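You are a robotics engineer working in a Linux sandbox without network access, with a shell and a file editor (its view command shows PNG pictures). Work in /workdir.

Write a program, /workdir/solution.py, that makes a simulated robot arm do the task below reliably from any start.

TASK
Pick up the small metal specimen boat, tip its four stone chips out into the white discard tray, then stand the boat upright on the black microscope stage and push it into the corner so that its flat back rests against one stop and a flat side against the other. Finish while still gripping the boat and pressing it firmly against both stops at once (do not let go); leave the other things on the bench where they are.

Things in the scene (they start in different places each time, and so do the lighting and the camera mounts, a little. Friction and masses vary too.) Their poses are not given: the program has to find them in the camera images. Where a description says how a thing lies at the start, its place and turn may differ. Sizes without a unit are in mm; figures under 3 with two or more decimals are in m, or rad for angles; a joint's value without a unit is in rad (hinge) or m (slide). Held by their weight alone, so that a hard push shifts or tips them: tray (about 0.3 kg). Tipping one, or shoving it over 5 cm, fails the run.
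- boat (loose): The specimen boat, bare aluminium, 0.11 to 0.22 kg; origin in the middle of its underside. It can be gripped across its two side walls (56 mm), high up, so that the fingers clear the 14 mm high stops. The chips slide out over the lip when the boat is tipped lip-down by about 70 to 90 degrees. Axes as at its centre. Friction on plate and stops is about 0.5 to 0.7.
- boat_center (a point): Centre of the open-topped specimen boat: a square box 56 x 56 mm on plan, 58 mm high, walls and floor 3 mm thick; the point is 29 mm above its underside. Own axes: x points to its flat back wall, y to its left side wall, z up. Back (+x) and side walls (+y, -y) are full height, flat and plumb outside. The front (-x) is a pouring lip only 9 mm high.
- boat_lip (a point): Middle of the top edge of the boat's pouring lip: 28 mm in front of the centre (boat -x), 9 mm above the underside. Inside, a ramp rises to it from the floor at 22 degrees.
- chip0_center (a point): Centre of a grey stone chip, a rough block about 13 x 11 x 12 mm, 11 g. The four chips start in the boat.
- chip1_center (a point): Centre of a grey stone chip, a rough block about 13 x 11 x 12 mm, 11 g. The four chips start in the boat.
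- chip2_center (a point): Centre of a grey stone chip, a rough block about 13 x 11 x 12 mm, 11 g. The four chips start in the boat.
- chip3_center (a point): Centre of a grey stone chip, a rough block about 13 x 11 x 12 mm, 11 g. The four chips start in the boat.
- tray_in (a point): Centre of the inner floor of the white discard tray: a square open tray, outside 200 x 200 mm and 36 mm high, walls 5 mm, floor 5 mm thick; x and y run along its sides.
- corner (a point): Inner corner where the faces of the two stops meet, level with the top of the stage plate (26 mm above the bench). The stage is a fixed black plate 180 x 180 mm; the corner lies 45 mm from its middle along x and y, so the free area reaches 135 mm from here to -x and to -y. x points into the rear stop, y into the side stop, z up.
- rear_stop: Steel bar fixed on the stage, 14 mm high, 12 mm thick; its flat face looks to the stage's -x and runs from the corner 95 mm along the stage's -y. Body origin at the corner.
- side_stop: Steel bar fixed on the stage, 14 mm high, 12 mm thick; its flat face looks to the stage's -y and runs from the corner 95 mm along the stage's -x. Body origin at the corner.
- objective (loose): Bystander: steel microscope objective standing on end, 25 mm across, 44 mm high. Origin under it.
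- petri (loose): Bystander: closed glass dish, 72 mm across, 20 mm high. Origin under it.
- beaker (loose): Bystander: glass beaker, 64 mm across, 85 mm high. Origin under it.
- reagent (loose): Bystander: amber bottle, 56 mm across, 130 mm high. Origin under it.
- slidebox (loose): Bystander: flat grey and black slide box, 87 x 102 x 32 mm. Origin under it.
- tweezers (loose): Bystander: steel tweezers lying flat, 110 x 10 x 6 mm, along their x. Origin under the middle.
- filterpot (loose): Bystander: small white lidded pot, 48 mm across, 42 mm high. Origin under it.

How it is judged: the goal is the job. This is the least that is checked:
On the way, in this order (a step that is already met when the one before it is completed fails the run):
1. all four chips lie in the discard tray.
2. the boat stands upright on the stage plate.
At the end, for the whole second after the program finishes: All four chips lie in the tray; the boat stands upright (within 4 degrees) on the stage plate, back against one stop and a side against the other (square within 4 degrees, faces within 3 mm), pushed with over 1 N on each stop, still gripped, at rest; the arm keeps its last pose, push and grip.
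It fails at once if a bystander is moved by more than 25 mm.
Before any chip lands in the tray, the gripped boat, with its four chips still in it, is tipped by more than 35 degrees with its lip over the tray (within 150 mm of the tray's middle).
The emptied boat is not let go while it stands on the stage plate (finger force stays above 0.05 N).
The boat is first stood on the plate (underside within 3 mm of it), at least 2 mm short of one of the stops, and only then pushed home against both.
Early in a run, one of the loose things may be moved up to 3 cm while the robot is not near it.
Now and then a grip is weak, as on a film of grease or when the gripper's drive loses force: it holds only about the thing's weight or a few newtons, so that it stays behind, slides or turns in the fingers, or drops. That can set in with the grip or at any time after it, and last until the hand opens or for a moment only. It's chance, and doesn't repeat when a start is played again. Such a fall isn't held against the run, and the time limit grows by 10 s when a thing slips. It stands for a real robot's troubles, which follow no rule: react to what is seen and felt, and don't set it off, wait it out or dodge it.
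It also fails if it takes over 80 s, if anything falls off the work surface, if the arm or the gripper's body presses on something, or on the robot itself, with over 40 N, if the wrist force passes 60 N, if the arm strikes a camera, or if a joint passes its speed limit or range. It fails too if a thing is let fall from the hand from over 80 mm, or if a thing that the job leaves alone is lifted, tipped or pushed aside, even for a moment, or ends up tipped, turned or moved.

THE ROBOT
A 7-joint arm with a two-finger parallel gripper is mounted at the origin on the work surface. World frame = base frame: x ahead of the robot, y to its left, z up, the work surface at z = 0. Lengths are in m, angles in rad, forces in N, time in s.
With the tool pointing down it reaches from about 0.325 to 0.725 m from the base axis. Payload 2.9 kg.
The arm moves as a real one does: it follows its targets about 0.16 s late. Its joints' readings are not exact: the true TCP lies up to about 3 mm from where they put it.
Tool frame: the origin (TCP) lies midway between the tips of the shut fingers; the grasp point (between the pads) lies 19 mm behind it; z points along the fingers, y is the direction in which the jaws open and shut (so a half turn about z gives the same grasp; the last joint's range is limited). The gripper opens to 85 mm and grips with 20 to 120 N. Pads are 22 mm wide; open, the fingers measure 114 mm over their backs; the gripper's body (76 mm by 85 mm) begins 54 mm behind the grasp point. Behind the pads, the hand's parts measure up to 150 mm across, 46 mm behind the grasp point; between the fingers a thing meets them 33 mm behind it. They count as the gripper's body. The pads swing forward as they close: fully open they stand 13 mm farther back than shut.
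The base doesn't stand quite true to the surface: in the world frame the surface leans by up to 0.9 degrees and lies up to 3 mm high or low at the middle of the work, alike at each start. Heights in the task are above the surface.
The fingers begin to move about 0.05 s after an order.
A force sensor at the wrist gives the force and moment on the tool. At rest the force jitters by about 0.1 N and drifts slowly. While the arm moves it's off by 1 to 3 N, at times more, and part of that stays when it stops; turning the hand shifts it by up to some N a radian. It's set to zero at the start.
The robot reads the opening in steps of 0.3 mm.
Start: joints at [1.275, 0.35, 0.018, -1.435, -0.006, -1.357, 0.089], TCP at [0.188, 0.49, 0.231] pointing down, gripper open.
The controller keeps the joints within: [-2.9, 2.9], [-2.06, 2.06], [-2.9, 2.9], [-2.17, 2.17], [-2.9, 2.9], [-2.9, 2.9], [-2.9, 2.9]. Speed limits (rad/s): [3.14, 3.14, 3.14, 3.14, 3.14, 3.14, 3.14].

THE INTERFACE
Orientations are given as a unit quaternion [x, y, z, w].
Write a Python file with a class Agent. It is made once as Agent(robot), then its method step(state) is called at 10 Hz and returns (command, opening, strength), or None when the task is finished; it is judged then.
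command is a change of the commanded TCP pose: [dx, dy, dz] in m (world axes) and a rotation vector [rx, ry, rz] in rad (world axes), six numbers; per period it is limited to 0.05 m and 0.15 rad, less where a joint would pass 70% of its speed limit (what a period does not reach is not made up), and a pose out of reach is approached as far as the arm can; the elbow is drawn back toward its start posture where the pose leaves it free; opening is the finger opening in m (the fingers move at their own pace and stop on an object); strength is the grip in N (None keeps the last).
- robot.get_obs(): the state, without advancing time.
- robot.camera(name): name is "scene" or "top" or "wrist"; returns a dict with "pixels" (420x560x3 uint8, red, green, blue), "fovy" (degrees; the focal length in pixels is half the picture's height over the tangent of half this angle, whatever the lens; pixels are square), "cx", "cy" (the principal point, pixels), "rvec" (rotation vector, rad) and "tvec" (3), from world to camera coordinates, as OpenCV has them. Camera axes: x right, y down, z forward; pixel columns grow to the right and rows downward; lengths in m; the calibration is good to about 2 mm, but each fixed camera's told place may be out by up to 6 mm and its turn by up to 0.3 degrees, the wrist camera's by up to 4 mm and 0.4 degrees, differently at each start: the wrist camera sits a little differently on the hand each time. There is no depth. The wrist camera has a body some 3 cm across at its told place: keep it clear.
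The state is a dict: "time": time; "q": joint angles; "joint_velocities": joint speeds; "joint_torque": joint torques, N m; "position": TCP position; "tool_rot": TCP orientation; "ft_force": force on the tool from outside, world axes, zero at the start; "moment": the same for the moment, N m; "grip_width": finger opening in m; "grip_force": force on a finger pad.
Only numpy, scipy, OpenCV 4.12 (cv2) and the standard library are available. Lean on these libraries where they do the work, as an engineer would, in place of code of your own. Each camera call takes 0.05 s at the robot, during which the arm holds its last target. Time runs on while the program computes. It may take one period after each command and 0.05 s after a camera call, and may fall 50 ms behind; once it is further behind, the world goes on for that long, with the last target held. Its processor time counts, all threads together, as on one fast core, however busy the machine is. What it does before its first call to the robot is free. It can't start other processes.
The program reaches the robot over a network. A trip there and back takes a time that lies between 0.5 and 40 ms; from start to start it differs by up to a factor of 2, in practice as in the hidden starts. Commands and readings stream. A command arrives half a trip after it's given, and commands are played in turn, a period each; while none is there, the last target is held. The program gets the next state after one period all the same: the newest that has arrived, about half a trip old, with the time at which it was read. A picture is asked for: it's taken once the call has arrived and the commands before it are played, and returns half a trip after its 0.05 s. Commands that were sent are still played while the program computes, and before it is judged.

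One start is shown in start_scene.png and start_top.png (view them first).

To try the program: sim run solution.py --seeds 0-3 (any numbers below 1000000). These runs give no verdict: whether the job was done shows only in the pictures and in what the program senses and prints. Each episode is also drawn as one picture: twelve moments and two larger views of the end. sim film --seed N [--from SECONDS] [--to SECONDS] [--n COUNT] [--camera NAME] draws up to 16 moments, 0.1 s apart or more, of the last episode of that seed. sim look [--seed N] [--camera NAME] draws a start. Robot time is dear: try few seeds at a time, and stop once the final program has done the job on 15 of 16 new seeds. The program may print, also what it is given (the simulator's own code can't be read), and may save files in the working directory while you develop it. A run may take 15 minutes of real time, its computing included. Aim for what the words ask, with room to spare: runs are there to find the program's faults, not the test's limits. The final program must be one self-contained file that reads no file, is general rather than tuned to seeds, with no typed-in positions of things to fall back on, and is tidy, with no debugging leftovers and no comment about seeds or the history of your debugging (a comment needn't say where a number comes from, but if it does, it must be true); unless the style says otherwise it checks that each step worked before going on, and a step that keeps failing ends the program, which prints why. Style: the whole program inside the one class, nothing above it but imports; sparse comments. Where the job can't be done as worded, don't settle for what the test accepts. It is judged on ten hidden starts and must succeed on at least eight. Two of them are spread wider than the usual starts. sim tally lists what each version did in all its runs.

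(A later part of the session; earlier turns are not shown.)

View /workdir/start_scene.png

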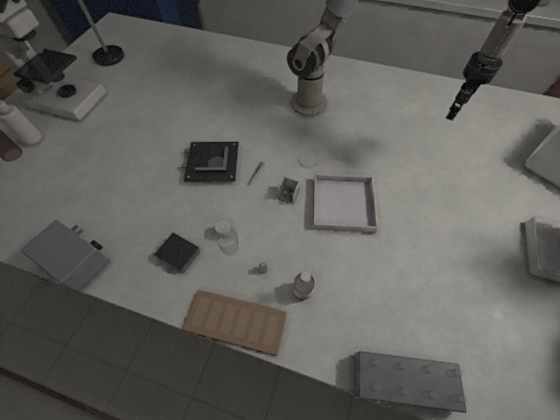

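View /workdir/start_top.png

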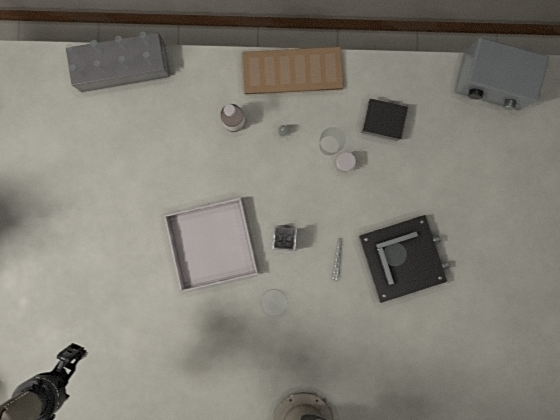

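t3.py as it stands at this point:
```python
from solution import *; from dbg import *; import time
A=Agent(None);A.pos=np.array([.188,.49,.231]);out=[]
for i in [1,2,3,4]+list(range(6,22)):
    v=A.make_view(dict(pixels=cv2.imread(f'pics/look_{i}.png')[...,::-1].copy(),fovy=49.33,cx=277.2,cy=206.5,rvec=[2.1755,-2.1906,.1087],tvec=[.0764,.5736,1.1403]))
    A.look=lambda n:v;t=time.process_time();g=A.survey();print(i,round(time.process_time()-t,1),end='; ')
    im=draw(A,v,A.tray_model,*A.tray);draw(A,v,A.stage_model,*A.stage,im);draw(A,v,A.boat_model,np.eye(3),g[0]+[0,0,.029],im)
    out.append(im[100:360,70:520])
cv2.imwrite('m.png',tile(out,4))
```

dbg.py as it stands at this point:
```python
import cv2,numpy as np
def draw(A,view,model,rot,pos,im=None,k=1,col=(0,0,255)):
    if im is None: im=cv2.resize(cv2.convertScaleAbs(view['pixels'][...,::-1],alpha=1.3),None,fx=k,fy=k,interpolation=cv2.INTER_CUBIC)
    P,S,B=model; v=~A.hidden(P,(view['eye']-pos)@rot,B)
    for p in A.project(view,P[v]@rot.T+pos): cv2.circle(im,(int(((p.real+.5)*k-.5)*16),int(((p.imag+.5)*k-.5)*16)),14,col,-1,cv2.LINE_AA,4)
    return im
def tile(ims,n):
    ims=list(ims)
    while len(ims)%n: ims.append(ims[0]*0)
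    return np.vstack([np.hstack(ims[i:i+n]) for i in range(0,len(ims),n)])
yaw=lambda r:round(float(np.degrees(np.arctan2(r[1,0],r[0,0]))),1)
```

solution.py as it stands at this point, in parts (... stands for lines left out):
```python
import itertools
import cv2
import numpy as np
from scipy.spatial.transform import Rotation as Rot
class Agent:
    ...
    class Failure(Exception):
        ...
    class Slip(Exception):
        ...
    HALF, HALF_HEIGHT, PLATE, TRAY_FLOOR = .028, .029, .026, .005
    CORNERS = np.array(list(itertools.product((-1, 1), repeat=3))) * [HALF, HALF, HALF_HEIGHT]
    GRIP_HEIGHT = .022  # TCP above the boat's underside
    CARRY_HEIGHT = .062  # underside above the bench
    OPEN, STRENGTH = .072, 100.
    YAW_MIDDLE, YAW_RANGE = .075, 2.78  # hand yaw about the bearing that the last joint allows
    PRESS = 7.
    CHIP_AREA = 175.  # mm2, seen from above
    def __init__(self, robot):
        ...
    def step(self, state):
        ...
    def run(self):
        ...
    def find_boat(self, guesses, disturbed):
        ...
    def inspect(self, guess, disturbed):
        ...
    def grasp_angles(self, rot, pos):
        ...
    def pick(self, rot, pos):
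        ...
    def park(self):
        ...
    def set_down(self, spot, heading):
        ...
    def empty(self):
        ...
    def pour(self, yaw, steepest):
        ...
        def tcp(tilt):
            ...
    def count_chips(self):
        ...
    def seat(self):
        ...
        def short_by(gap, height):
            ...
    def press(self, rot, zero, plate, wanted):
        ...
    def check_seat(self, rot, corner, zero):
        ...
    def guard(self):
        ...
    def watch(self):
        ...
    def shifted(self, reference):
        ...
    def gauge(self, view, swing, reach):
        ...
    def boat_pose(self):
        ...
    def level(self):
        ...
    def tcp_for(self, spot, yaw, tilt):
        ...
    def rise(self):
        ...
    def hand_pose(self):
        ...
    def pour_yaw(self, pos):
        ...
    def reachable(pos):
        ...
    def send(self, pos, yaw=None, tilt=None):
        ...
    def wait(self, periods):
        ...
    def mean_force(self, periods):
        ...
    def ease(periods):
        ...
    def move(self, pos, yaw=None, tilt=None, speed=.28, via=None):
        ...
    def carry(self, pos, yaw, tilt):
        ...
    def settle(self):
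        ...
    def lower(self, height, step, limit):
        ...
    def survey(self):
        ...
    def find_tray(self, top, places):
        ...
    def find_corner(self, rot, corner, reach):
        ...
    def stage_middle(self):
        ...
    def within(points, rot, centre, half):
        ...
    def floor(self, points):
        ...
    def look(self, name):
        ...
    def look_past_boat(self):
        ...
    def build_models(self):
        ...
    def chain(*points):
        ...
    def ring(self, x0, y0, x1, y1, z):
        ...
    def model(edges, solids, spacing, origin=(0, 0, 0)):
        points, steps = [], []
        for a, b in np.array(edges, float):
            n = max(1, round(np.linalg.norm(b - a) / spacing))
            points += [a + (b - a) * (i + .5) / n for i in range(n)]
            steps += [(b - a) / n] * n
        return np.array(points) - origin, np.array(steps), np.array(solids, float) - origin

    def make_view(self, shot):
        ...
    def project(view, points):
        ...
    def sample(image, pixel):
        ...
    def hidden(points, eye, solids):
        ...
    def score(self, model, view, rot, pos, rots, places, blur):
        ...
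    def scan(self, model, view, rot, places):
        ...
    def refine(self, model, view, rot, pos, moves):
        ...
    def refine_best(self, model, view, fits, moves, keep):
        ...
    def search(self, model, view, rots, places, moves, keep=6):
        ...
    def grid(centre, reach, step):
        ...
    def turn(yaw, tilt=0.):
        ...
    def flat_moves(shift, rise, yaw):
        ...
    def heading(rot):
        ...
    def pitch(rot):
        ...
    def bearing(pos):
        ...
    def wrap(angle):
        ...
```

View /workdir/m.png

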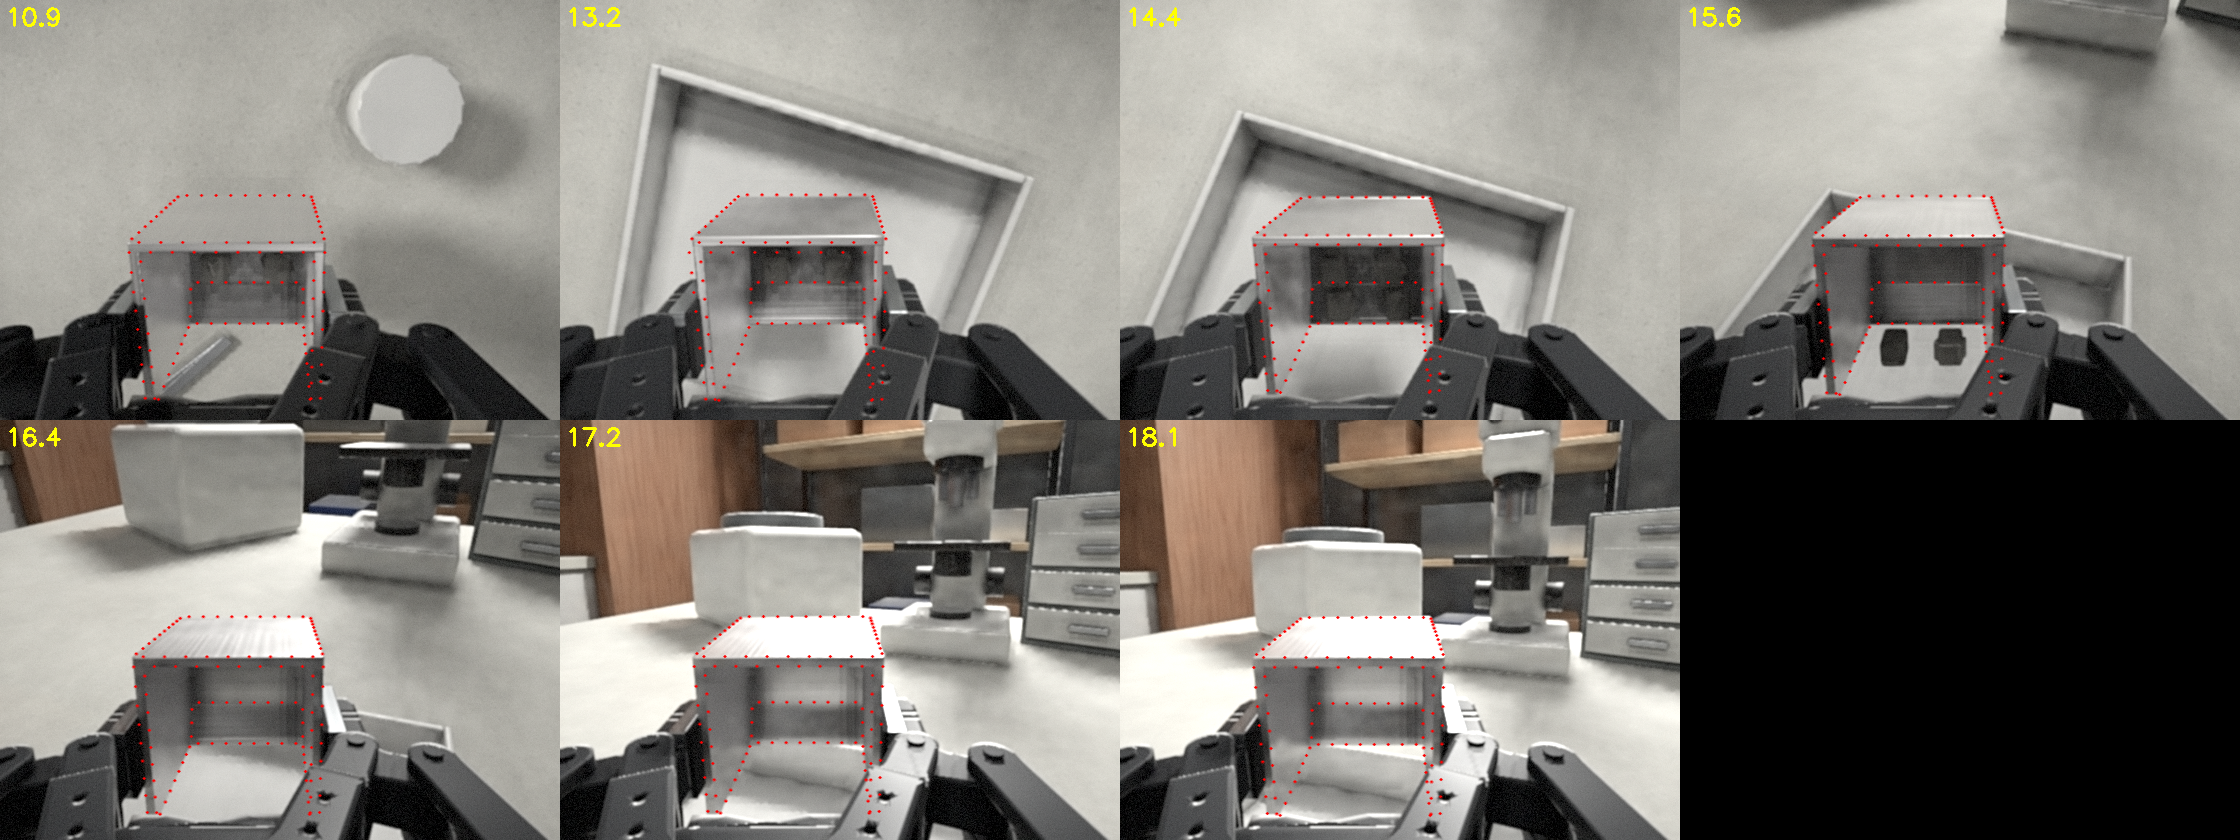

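```bash
cd /workdir; sed -i 's/np.array(solids, float) - origin/np.reshape(solids, (-1, 2, 3)) - origin/' solution.py
export OMP_NUM_THREADS=1; python3 t3.py && cat solution.py wrap.txt > dev.py && sim run dev.py --seeds 1-2 > o.txt; cut -c1-150 o.txt
```

View /workdir/m.png

```text
1 3.0; 2 2.9; 3 2.7; 4 2.7; 6 2.6; 7 2.7; 8 2.2; 9 2.6; 10 2.5; 11 2.8; 12 3.1; 13 3.1; 14 2.6; 15 3.0; 16 2.4; 17 2.4; 18 2.6; 19 3.0; 20 3.3; 21 2.7; seed 1: ran (38.24 s, 1.02 s of it while the program computed)
  peaks (forces smoothed over 0.04 s; joint_speed as a share of its limit): {'wrist_N': 17.57, 'joint_speed': 0.43}
  printed:
    first 0.6
    votes 3.7 0.6 0.04 [ 0.6363 -0.0065  0.0294] [-85.   0.   0.]
    settle 6.6 [-1.3 -1.9  0.7] [ 0.04 -0.33 -0.17]
    settle 7.0 [-0.8 -0.1 -3.5] [-0.03  0.29 -0.01]
    settle 7.4 [ 0.1  0.  -0.2] [-0.01  0.04  0.  ]
    votes 7.4 0.56 0.23 [ 0.64   -0.0092  0.0284] [-85.   0.   0.]
    settle 8.1 [-0.2  0.  -0.7] [-0.01  0.05 -0.03]
    held 10.5 0.53 -0.1 [0.6 2.3 6.3]
    held 10.5 0.51 -0.1 [0.5 2.3 6.2]
    held 11.3 0.53 0.1 [0.7 2.4 6.8]
    held 11.9 0.55 0.1 [0.4 2.5 5.7]
    held 12.6 0.53 0.1 [0.5 2.6 6.4]
    held 13.3 0.53 0.1 [0.6 2.5 6. ]
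    held 13.9 0.45 -0.1 [0.6 2.4 6.7]
    held 14.6 0.51 0.3 [0.7 2.4 5.9]
    held 15.3 0.52 0.1 [0.1 3.  4.4]
    tray 0.3 [ 22. -15.   0.] -0.9
    held 16.0 0.51 0.2 [0.4 2.6 5.8]
    held 16.6 0.50 0.6 [0.4 2.6 5.5]
    held 17.3 0.48 0.3 [0.3 2.9 5.8]
    held 18.0 0.47 0.3 [0.2 2.8 6.7]
    held 18.6 0.48 0.5 [-0.2  2.7  5.7]
    held 19.3 0.55 -0.2 [-0.4  2.7  6.4]
    held 20.0 0.53 0.1 [0.  2.6 7. ]
    held 20.6 0.52 -0.2 [-0.3  2.5  6.5]
    held 21.3 0.46 -0.0 [-0.2  2.5  6.2]
    held 22.0 0.49 -0.1 [0.3 2.5 6.3]
    held 22.6 0.50 -0.2 [0.3 2.5 5.4]
    held 23.4 0.50 -0.1 [0.4 2.5 5.3]
    held 24.0 0.51 -0.4 [0.2 2.5 5.6]
    chips [ 34 552  28 143 360] 0.98
    held 24.8 0.52 -0.1 [0.5 2.3 6. ]
    held 25.4 0.47 0.2 [0.4 2.5 5.9]
    held 26.1 0.54 -0.3 [0.3 2.7 5.8]
    held 26.8 0.55 -0.8 [0.2 2.4 6.5]
    settle 27.3 [-0.8 -0.   1.6] [-0.13 -0.2  -0.04]
    stage 0.57 [ 4.4 -8.5 -1.3]
    held 27.3 0.55 -0.8 [0.2 2.4 6.4]
    held 28.1 0.56 -0.9 [0.2 2.5 6.6]
    held 28.7 0.57 -0.5 [0.3 2.4 6.4]
    settle 29.1 [ 0.2 -0.   0.4] [-0.07 -0.06  0.  ]
    held 29.4 0.56 -0.3 [0.5 2.4 6.3]
    held 30.1 0.57 -0.6 [0.4 2.4 6.7]
    held 30.7 0.57 -1.0 [0.1 2.5 6.4]
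    held 31.4 0.57 -0.9 [0.2 2.4 6.5]
    held 32.1 0.58 -0.1 [0.7 2.3 6.7]
    held 32.7 0.56 -1.0 [0.  2.3 6.3]
    held 33.4 0.58 -1.0 [0.1 2.4 6.4]
    held 34.1 0.57 -0.7 [0.2 2.4 6.2]
    held 34.7 0.52 -1.1 [-0.1  2.4  6.2]
    held 35.4 0.54 -0.9 [0.1 2.4 6.5]
    held 36.1 0.53 -0.9 [0.2 2.5 6.6]
    held 36.7 0.54 -1.1 [0.  2.5 6.5]
    held 36.7 0.54 -0.9 [0.2 2.4 6.7]
    stage 0.41 [-0.8 -0.1  0.6]
    Seated at 36.7 s: gaps -0.3 and 0.3 mm, 0.7 deg out of square, pushing 10.1 and 6.0 N, 3.7 N down.
    log 521_249
seed 2: ran (39.1 s, 0.92 s of it while the program computed)
  peaks (forces smoothed over 0.04 s; joint_speed as a share of its limit): {'wrist_N': 14.19, 'joint_speed': 0.32}
  printed:
    first 0.63
    votes 3.8 0.64 0.15 [ 0.6106 -0.1129  0.0247] [-48.   0.   0.]
    settle 6.3 [-2.  -2.  -2.5] [-0.   -0.04 -0.17]
    settle 6.7 [-0.1 -0.1 -0.6] [-0.    0.03 -0.01]
    votes 6.7 0.53 0.29 [ 0.6122 -0.1116  0.0281] [-48.   0.   0.]
    settle 7.5 [-0.  0.  0.] [-0.01 -0.01 -0.03]
    held 9.9 0.52 1.2 [-1.2  1.   0.5]
    held 9.9 0.52 1.7 [-1.4  1.7 -1.3]
    held 10.7 0.48 1.4 [-1.2  1.1  0.7]
    held 11.3 0.53 1.6 [-1.2  1.3 -0.1]
    held 12.0 0.50 1.5 [-1.1  1.2  0.1]
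    held 12.7 0.53 1.7 [-1.   1.2  0.3]
    held 13.3 0.56 1.2 [-1.5  1.4  0.2]
    held 14.0 0.47 1.6 [-1.3  1.6  0. ]
    held 14.6 0.47 1.4 [-1.4  1.5  0.4]
    tray 0.25 [8. 1. 0.] 0.7
    held 15.4 0.48 1.7 [-1.2  1.5  0. ]
    held 16.0 0.50 1.7 [-1.3  1.4  0. ]
    held 16.7 0.49 0.6 [-1.4  1.3  1.2]
    held 17.4 0.48 1.0 [ 0.3 -0.5  5.2]
    held 18.0 0.50 0.8 [ 0.1 -0.6  5.6]
    held 18.7 0.54 1.0 [-1.7  1.4  0.3]
    held 19.4 0.53 0.9 [-2.   1.6 -0.4]
    held 20.0 0.52 1.1 [-1.9  1.6 -0.2]
    held 20.7 0.52 -0.4 [-2.8  1.5 -0.3]
    held 21.4 0.47 -0.0 [-1.9  1.4  0.6]
    held 22.0 0.49 0.5 [ 0.7 -0.8  6.2]
    held 22.8 0.51 0.4 [ 0.5 -0.8  5.9]
    chips [214  36 678 302] 1.0
    held 23.5 0.52 0.6 [ 0.6 -0.7  5.9]
    held 24.1 0.55 0.1 [ 0.1 -0.5  4.5]
    held 24.8 0.56 -0.1 [ 0.8 -1.   6.7]
    held 25.5 0.50 0.1 [ 0.6 -1.   6.6]
    held 26.1 0.53 0.4 [ 0.4 -1.   6.5]
    settle 26.4 [-0.9  0.1 -0.2] [-0.05 -0.03 -0.02]
    stage 0.54 [-6.4 -2.9 -3.1]
    held 26.4 0.53 0.3 [ 0.4 -0.8  6. ]
    held 27.1 0.53 0.1 [ 0.5 -0.7  6.5]
    held 27.8 0.57 0.2 [ 0.4 -0.8  6. ]
    settle 27.8 [ 0.9 -0.2  2.2] [-0.1  -0.27 -0.  ]
    settle 28.2 [-0.8  0.2 -2.3] [ 0.06  0.26 -0.01]
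    held 28.6 0.55 0.1 [ 0.5 -1.   6.5]
    settle 28.6 [-0.2  0.  -0.5] [0.01 0.06 0.  ]
    held 29.3 0.57 0.2 [ 0.5 -1.   6.5]
    held 30.0 0.55 0.3 [ 0.3 -0.7  5.7]
    held 30.6 0.53 0.2 [ 0.5 -1.   6.5]
    held 31.3 0.52 0.6 [ 0.7 -1.   6.4]
    held 32.0 0.56 0.2 [ 0.5 -1.   6.6]
    held 32.6 0.60 0.2 [ 0.5 -0.9  6.5]
    held 33.3 0.62 0.2 [ 0.5 -1.   6.5]
    held 34.0 0.60 0.2 [ 0.4 -0.9  6. ]
    held 34.6 0.56 -0.3 [ 0.1 -1.   6.2]
    held 35.3 0.57 0.1 [ 0.5 -1.   6.4]
    held 36.0 0.57 0.1 [ 0.4 -1.   6.1]
    held 36.6 0.57 0.2 [ 0.4 -1.   6.2]
    held 37.3 0.57 0.1 [ 0.5 -1.   6.4]
    held 37.7 0.56 0.0 [ 0.2 -0.7  5.6]
    stage 0.42 [-1.   0.1  0.1]
    Seated at 37.7 s: gaps -0.1 and 0.2 mm, 0.7 deg out of square, pushing 10.2 and 6.2 N, 2.6 N down.
    log 491_182
seed 1 drawn, picture: /workdir/pics/film_11_1.png
seed 2 drawn, picture: /workdir/pics/film_11_2.png
2 run
```

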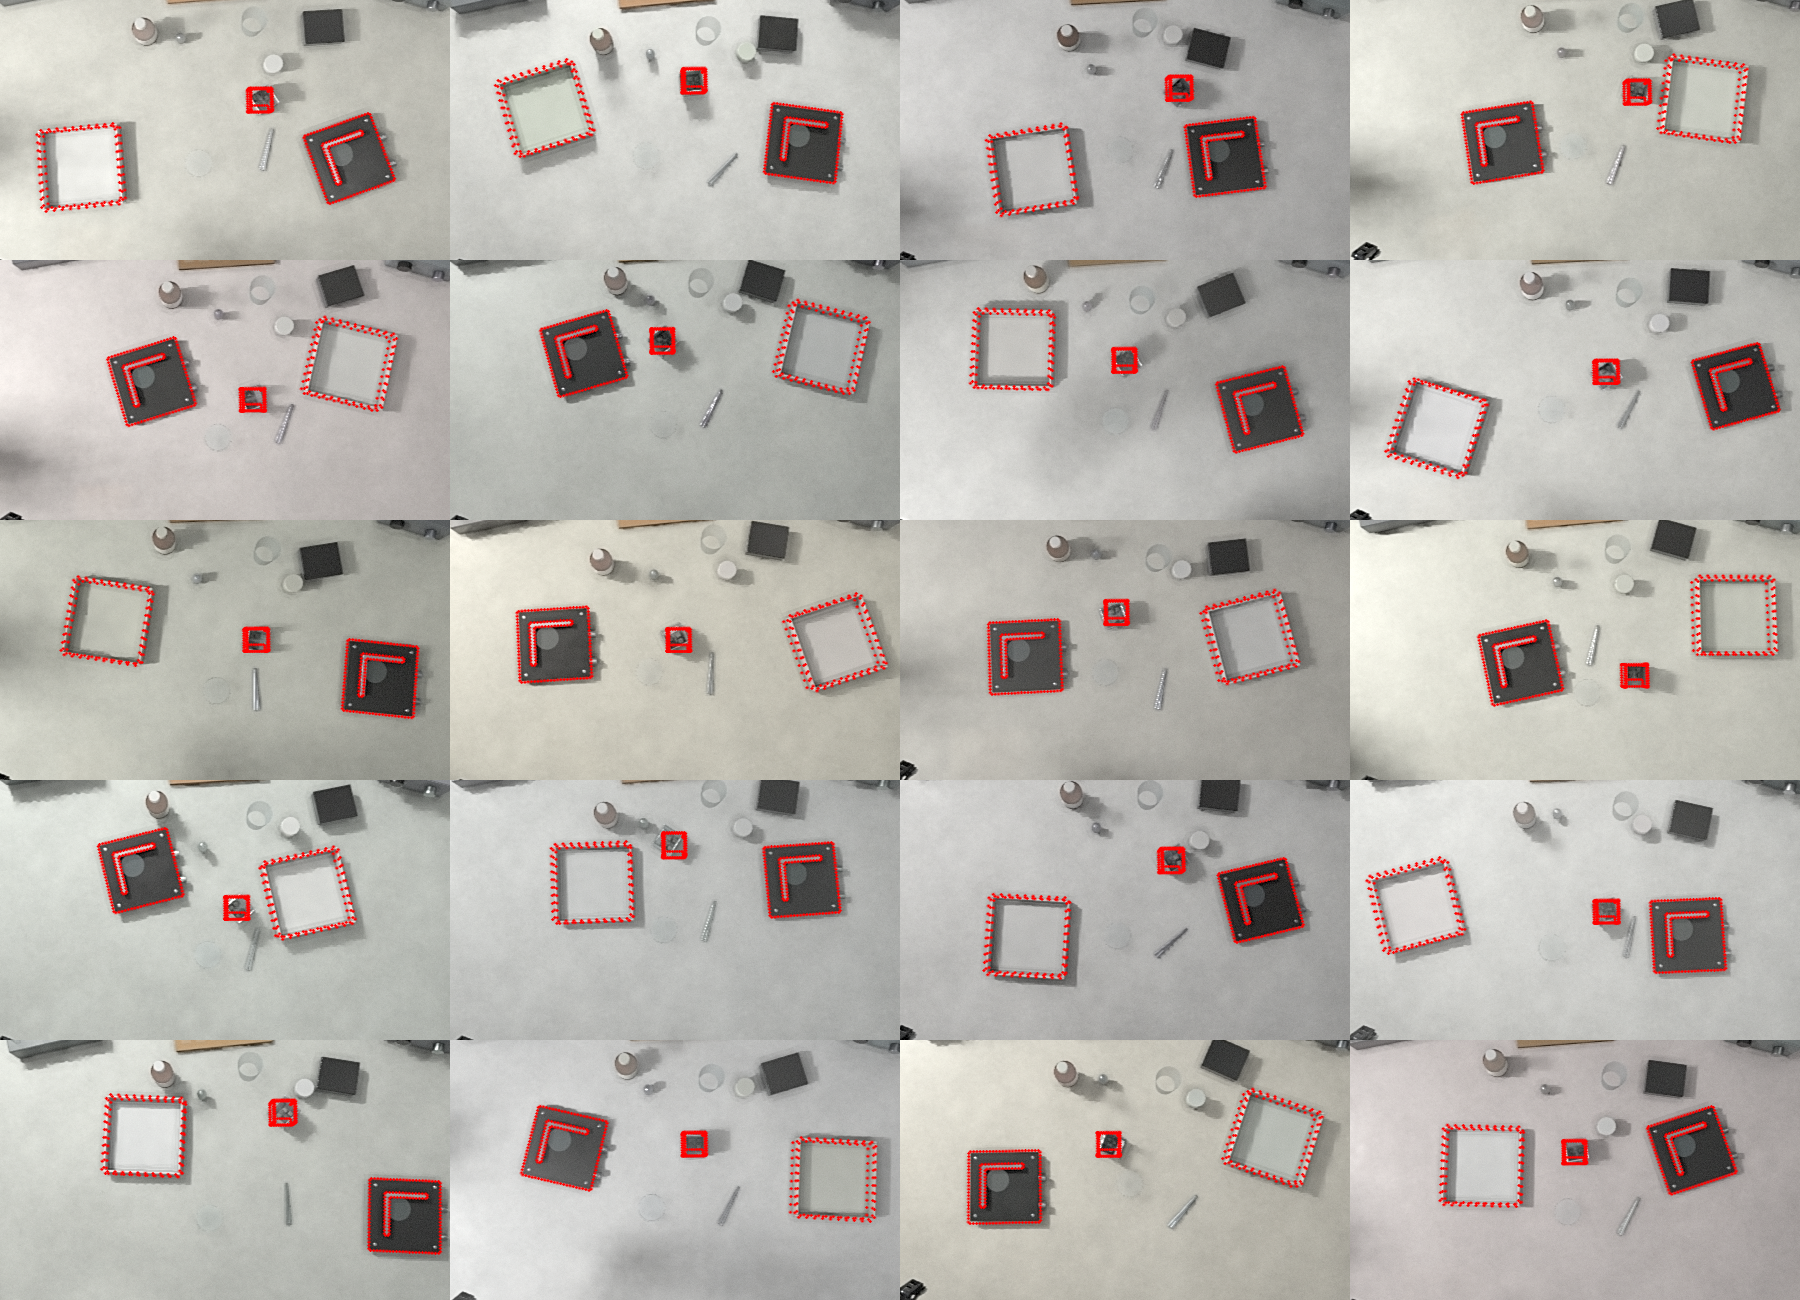

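```bash
cd /workdir; cat > t5.py <<'E'
from solution import *; from dbg import *; import pickle,sys
A=Agent(None);out=[]
for k in ('521_249','491_182'):
    D=pickle.load(open('d/r_%s.pkl'%k,'rb'))
    W=[p for p in D['P'] if p['name']=='wrist']
    t={'521_249':15.7,'491_182':15.0}[k]
    p=min(W,key=lambda p:abs(p['t']-t));v=A.make_view(p['shot']);out.append(draw(A,v,A.tray_model,*D['tray']))
    out.append(cv2.cvtColor(cv2.resize((D['plan']*200).clip(0,255).astype(np.uint8),(560,420)),cv2.COLOR_GRAY2BGR))
    p=min(W,key=lambda p:abs(p['t']-12.7));v={**A.make_view(p['shot']),**D['mount']};out.append(draw(A,v,A.boat_model,*p['held'],k=2)[370:790,180:740])
cv2.imwrite('m.png',tile(out,3))
E
python3 t5.py;  python3 - <<'E'
import pickle,numpy as np
np.set_printoptions(precision=1,suppress=True,linewidth=190)
D=pickle.load(open('/workdir/d/r_521_249.pkl','rb'));r=D['stage'][0]
for s in D['L']:
    if s['time']>29: print('%.1f'%s['time'],(s['cp']-D['stage'][1])@r*1e3,(s['position']-D['stage'][1])@r*1e3,s['ft_force']@r)
E
```

View /workdir/m.png

```text
29.0 [-31.7 -46.9  29.3] [-32.1 -46.9  28.4] [-0.3  0.5 -1.8]
29.1 [-31.7 -46.9  29.3] [-31.9 -46.9  28.9] [-0.3  0.4 -2.1]
29.2 [-31.7 -46.9  29.3] [-31.8 -46.9  29.3] [-0.4  0.5 -2.1]
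29.3 [-31.7 -46.9  28.6] [-31.8 -47.   29.4] [-0.5  0.3 -1.9]
29.4 [-31.7 -46.9  27.9] [-31.8 -46.9  29.5] [-0.5  0.5 -1.9]
29.6 [-31.7 -46.9  27.2] [-31.8 -46.9  29. ] [-0.3  0.4 -1.8]
29.7 [-31.7 -46.9  26.5] [-31.7 -47.   28.5] [-0.3  0.4 -1.9]
29.8 [-31.7 -46.9  25.8] [-31.7 -46.9  27.9] [-0.8  0.2 -1.8]
29.9 [-31.7 -46.9  25.1] [-31.7 -46.9  27.2] [-0.5  0.2 -1.9]
30.0 [-31.7 -46.9  24.4] [-31.7 -47.   26.5] [-0.5  0.3 -1.9]
30.1 [-31.7 -46.9  23.7] [-31.7 -47.   25.9] [-0.5  0.1 -1.6]
30.2 [-31.7 -46.9  23. ] [-31.7 -46.9  24.9] [-0.6  0.4 -1.9]
30.3 [-31.7 -46.9  22.3] [-31.7 -46.9  24.4] [-0.6  0.3 -1.9]
30.4 [-31.7 -46.9  21.6] [-31.7 -46.9  23.8] [-0.3  0.5 -1.7]
30.5 [-31.7 -46.9  23.6] [-31.7 -46.9  23.6] [-0.5  1.1  2.2]
30.6 [-31.7 -46.9  23.6] [-31.6 -46.9  23.5] [-0.7  1.1  3.3]
30.7 [-31.7 -46.9  23.6] [-31.7 -47.   23.6] [-0.4  0.7  1. ]
30.9 [-31.7 -46.9  23.6] [-31.7 -46.9  23.6] [-0.2  0.7  0.1]
31.0 [-31.6 -46.7  23.6] [-31.7 -46.9  23.6] [-0.3  0.6 -0.2]
31.1 [-31.1 -46.3  23.6] [-31.7 -46.9  23.6] [-0.3  0.6 -0.7]
31.2 [-30.4 -45.7  23.6] [-31.7 -46.9  23.6] [-0.5  0.5 -0.9]
31.3 [-29.6 -44.8  23.6] [-31.5 -46.8  23.6] [-0.7  0.2 -1.1]
31.4 [-28.6 -43.9  23.6] [-31.  -46.3  23.6] [-0.6 -0.1 -0.5]
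31.6 [-27.7 -43.   23.6] [-30.3 -45.4  23.6] [-1.  -0.4  0.6]
31.7 [-26.8 -42.2  23.6] [-29.9 -44.8  23.5] [-1.2 -0.5  1.4]
31.8 [-26.2 -41.6  23.6] [-29.5 -44.   23.5] [-1.1 -0.9  2.7]
31.9 [-25.7 -41.1  23.6] [-28.9 -43.   23.5] [-1.4 -0.6  1.4]
32.0 [-25.6 -41.   23.6] [-27.8 -41.4  23.6] [-0.7  0.4 -1.6]
32.1 [-25.6 -40.5  23.5] [-26.8 -40.8  24. ] [-0.7  0.2 -2. ]
32.2 [-25.6 -40.1  23.4] [-25.6 -40.4  24.4] [-0.6  0.  -1.8]
32.3 [-25.6 -39.6  23.3] [-25.5 -40.4  24.3] [-0.7  0.1 -1.8]
32.4 [-25.6 -39.1  23.3] [-25.3 -40.2  24.3] [-0.8  0.1 -1.9]
32.5 [-25.6 -38.6  23.2] [-25.  -39.9  24.2] [-0.8  0.2 -1.7]
32.6 [-25.6 -38.2  23.1] [-24.8 -39.6  24.1] [-0.7  0.1 -1.8]
32.7 [-25.5 -37.7  23.1] [-24.6 -39.3  24.1] [-0.8 -0.1 -1.6]
32.9 [-25.5 -37.2  23.2] [-24.6 -38.7  23.5] [-0.7  0.6  2.5]
33.0 [-25.5 -36.7  23.3] [-24.5 -38.6  23.5] [-0.7  0.1  3.8]
33.1 [-25.5 -36.4  23.4] [-24.6 -38.6  23.5] [-0.2 -1.1  2.4]
33.2 [-25.5 -36.2  23.4] [-24.9 -38.6  23.5] [ 0.5 -2.6  1.1]
33.3 [-25.5 -36.   23.4] [-25.4 -38.5  23.5] [ 0.4 -3.   0.1]
33.4 [-25.5 -35.9  23.4] [-25.8 -38.6  23.4] [ 0.  -3.2 -1.2]
33.6 [-24.9 -35.8  23.3] [-26.1 -38.5  23.5] [-0.2 -4.1 -2.3]
33.7 [-24.3 -35.8  23.2] [-26.2 -38.5  23.6] [-0.4 -3.9 -2.5]
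33.8 [-23.7 -35.7  23.1] [-26.2 -38.5  23.6] [-0.9 -3.7 -2. ]
33.9 [-23.1 -35.6  23.1] [-26.3 -38.5  23.5] [-1.1 -3.6 -1.6]
34.0 [-22.5 -35.5  23. ] [-26.3 -38.4  23.5] [-0.3 -4.1 -2.1]
34.1 [-21.9 -35.7  22.9] [-26.3 -38.4  23.5] [-0.7 -6.7 -1.1]
34.2 [-21.3 -36.   22.8] [-26.2 -38.4  23.6] [-1.6 -7.1 -2.9]
34.3 [-20.7 -36.2  22.7] [-25.9 -38.4  23.9] [-1.9 -7.2 -2.7]
34.4 [-20.1 -36.5  22.6] [-25.2 -38.4  24.4] [-1.9 -6.8 -2.4]
34.5 [-19.5 -36.7  22.6] [-24.3 -38.4  24.9] [-1.7 -6.5 -2.4]
34.6 [-18.9 -36.9  22.6] [-23.5 -38.4  25.4] [-1.7 -6.5 -2.2]
34.7 [-18.4 -37.   22.6] [-23.4 -38.4  25.5] [-2.7 -6.  -2.8]
34.9 [-17.8 -37.1  22.6] [-23.4 -38.4  25.6] [-2.7 -6.  -2.5]
35.0 [-17.3 -37.3  22.6] [-23.4 -38.4  25.6] [-3.7 -5.8 -1.5]
35.1 [-17.  -37.3  22.6] [-23.3 -38.4  25.6] [-4.9 -5.1 -0.4]
35.2 [-16.7 -37.3  22.6] [-23.3 -38.4  25.6] [-5.9 -4.7  0.3]
35.3 [-16.5 -37.3  22.6] [-23.3 -38.5  25.5] [-6.5 -4.5  0.5]
35.4 [-16.4 -37.3  22.6] [-23.3 -38.5  25.4] [-6.9 -4.3  0.6]
35.6 [-16.3 -37.   22.6] [-23.2 -38.5  25.3] [-7.5 -4.2  0.7]
35.7 [-16.2 -36.6  22.7] [-23.3 -38.5  25.3] [-7.8 -4.3  0.7]
35.8 [-16.1 -36.3  22.7] [-23.2 -38.5  25.2] [-7.9 -4.6  0.5]
35.9 [-16.1 -36.1  22.7] [-23.2 -38.5  25.2] [-8.1 -4.8  0.6]
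36.0 [-16.1 -35.8  22.7] [-23.2 -38.4  25.2] [-8.3 -5.   0.5]
36.1 [-16.1 -35.6  22.8] [-23.2 -38.5  25.2] [-8.6 -5.3  0.7]
36.2 [-16.2 -35.4  22.8] [-23.2 -38.4  25.2] [-9.  -5.5  0.7]
36.3 [-16.3 -35.2  22.8] [-23.2 -38.4  25.2] [-9.3 -5.6  0.8]
36.4 [-16.3 -35.2  22.8] [-23.2 -38.4  25.2] [-9.7 -5.8  0.9]
36.5 [-16.3 -35.2  22.8] [-23.2 -38.4  25.2] [-10.   -5.8   1.1]
36.6 [-16.3 -35.2  22.8] [-23.2 -38.4  25.2] [-10.2  -5.8   1.1]
36.7 [-16.3 -35.2  22.8] [-23.2 -38.4  25.2] [-10.5  -5.5   1.7]
```

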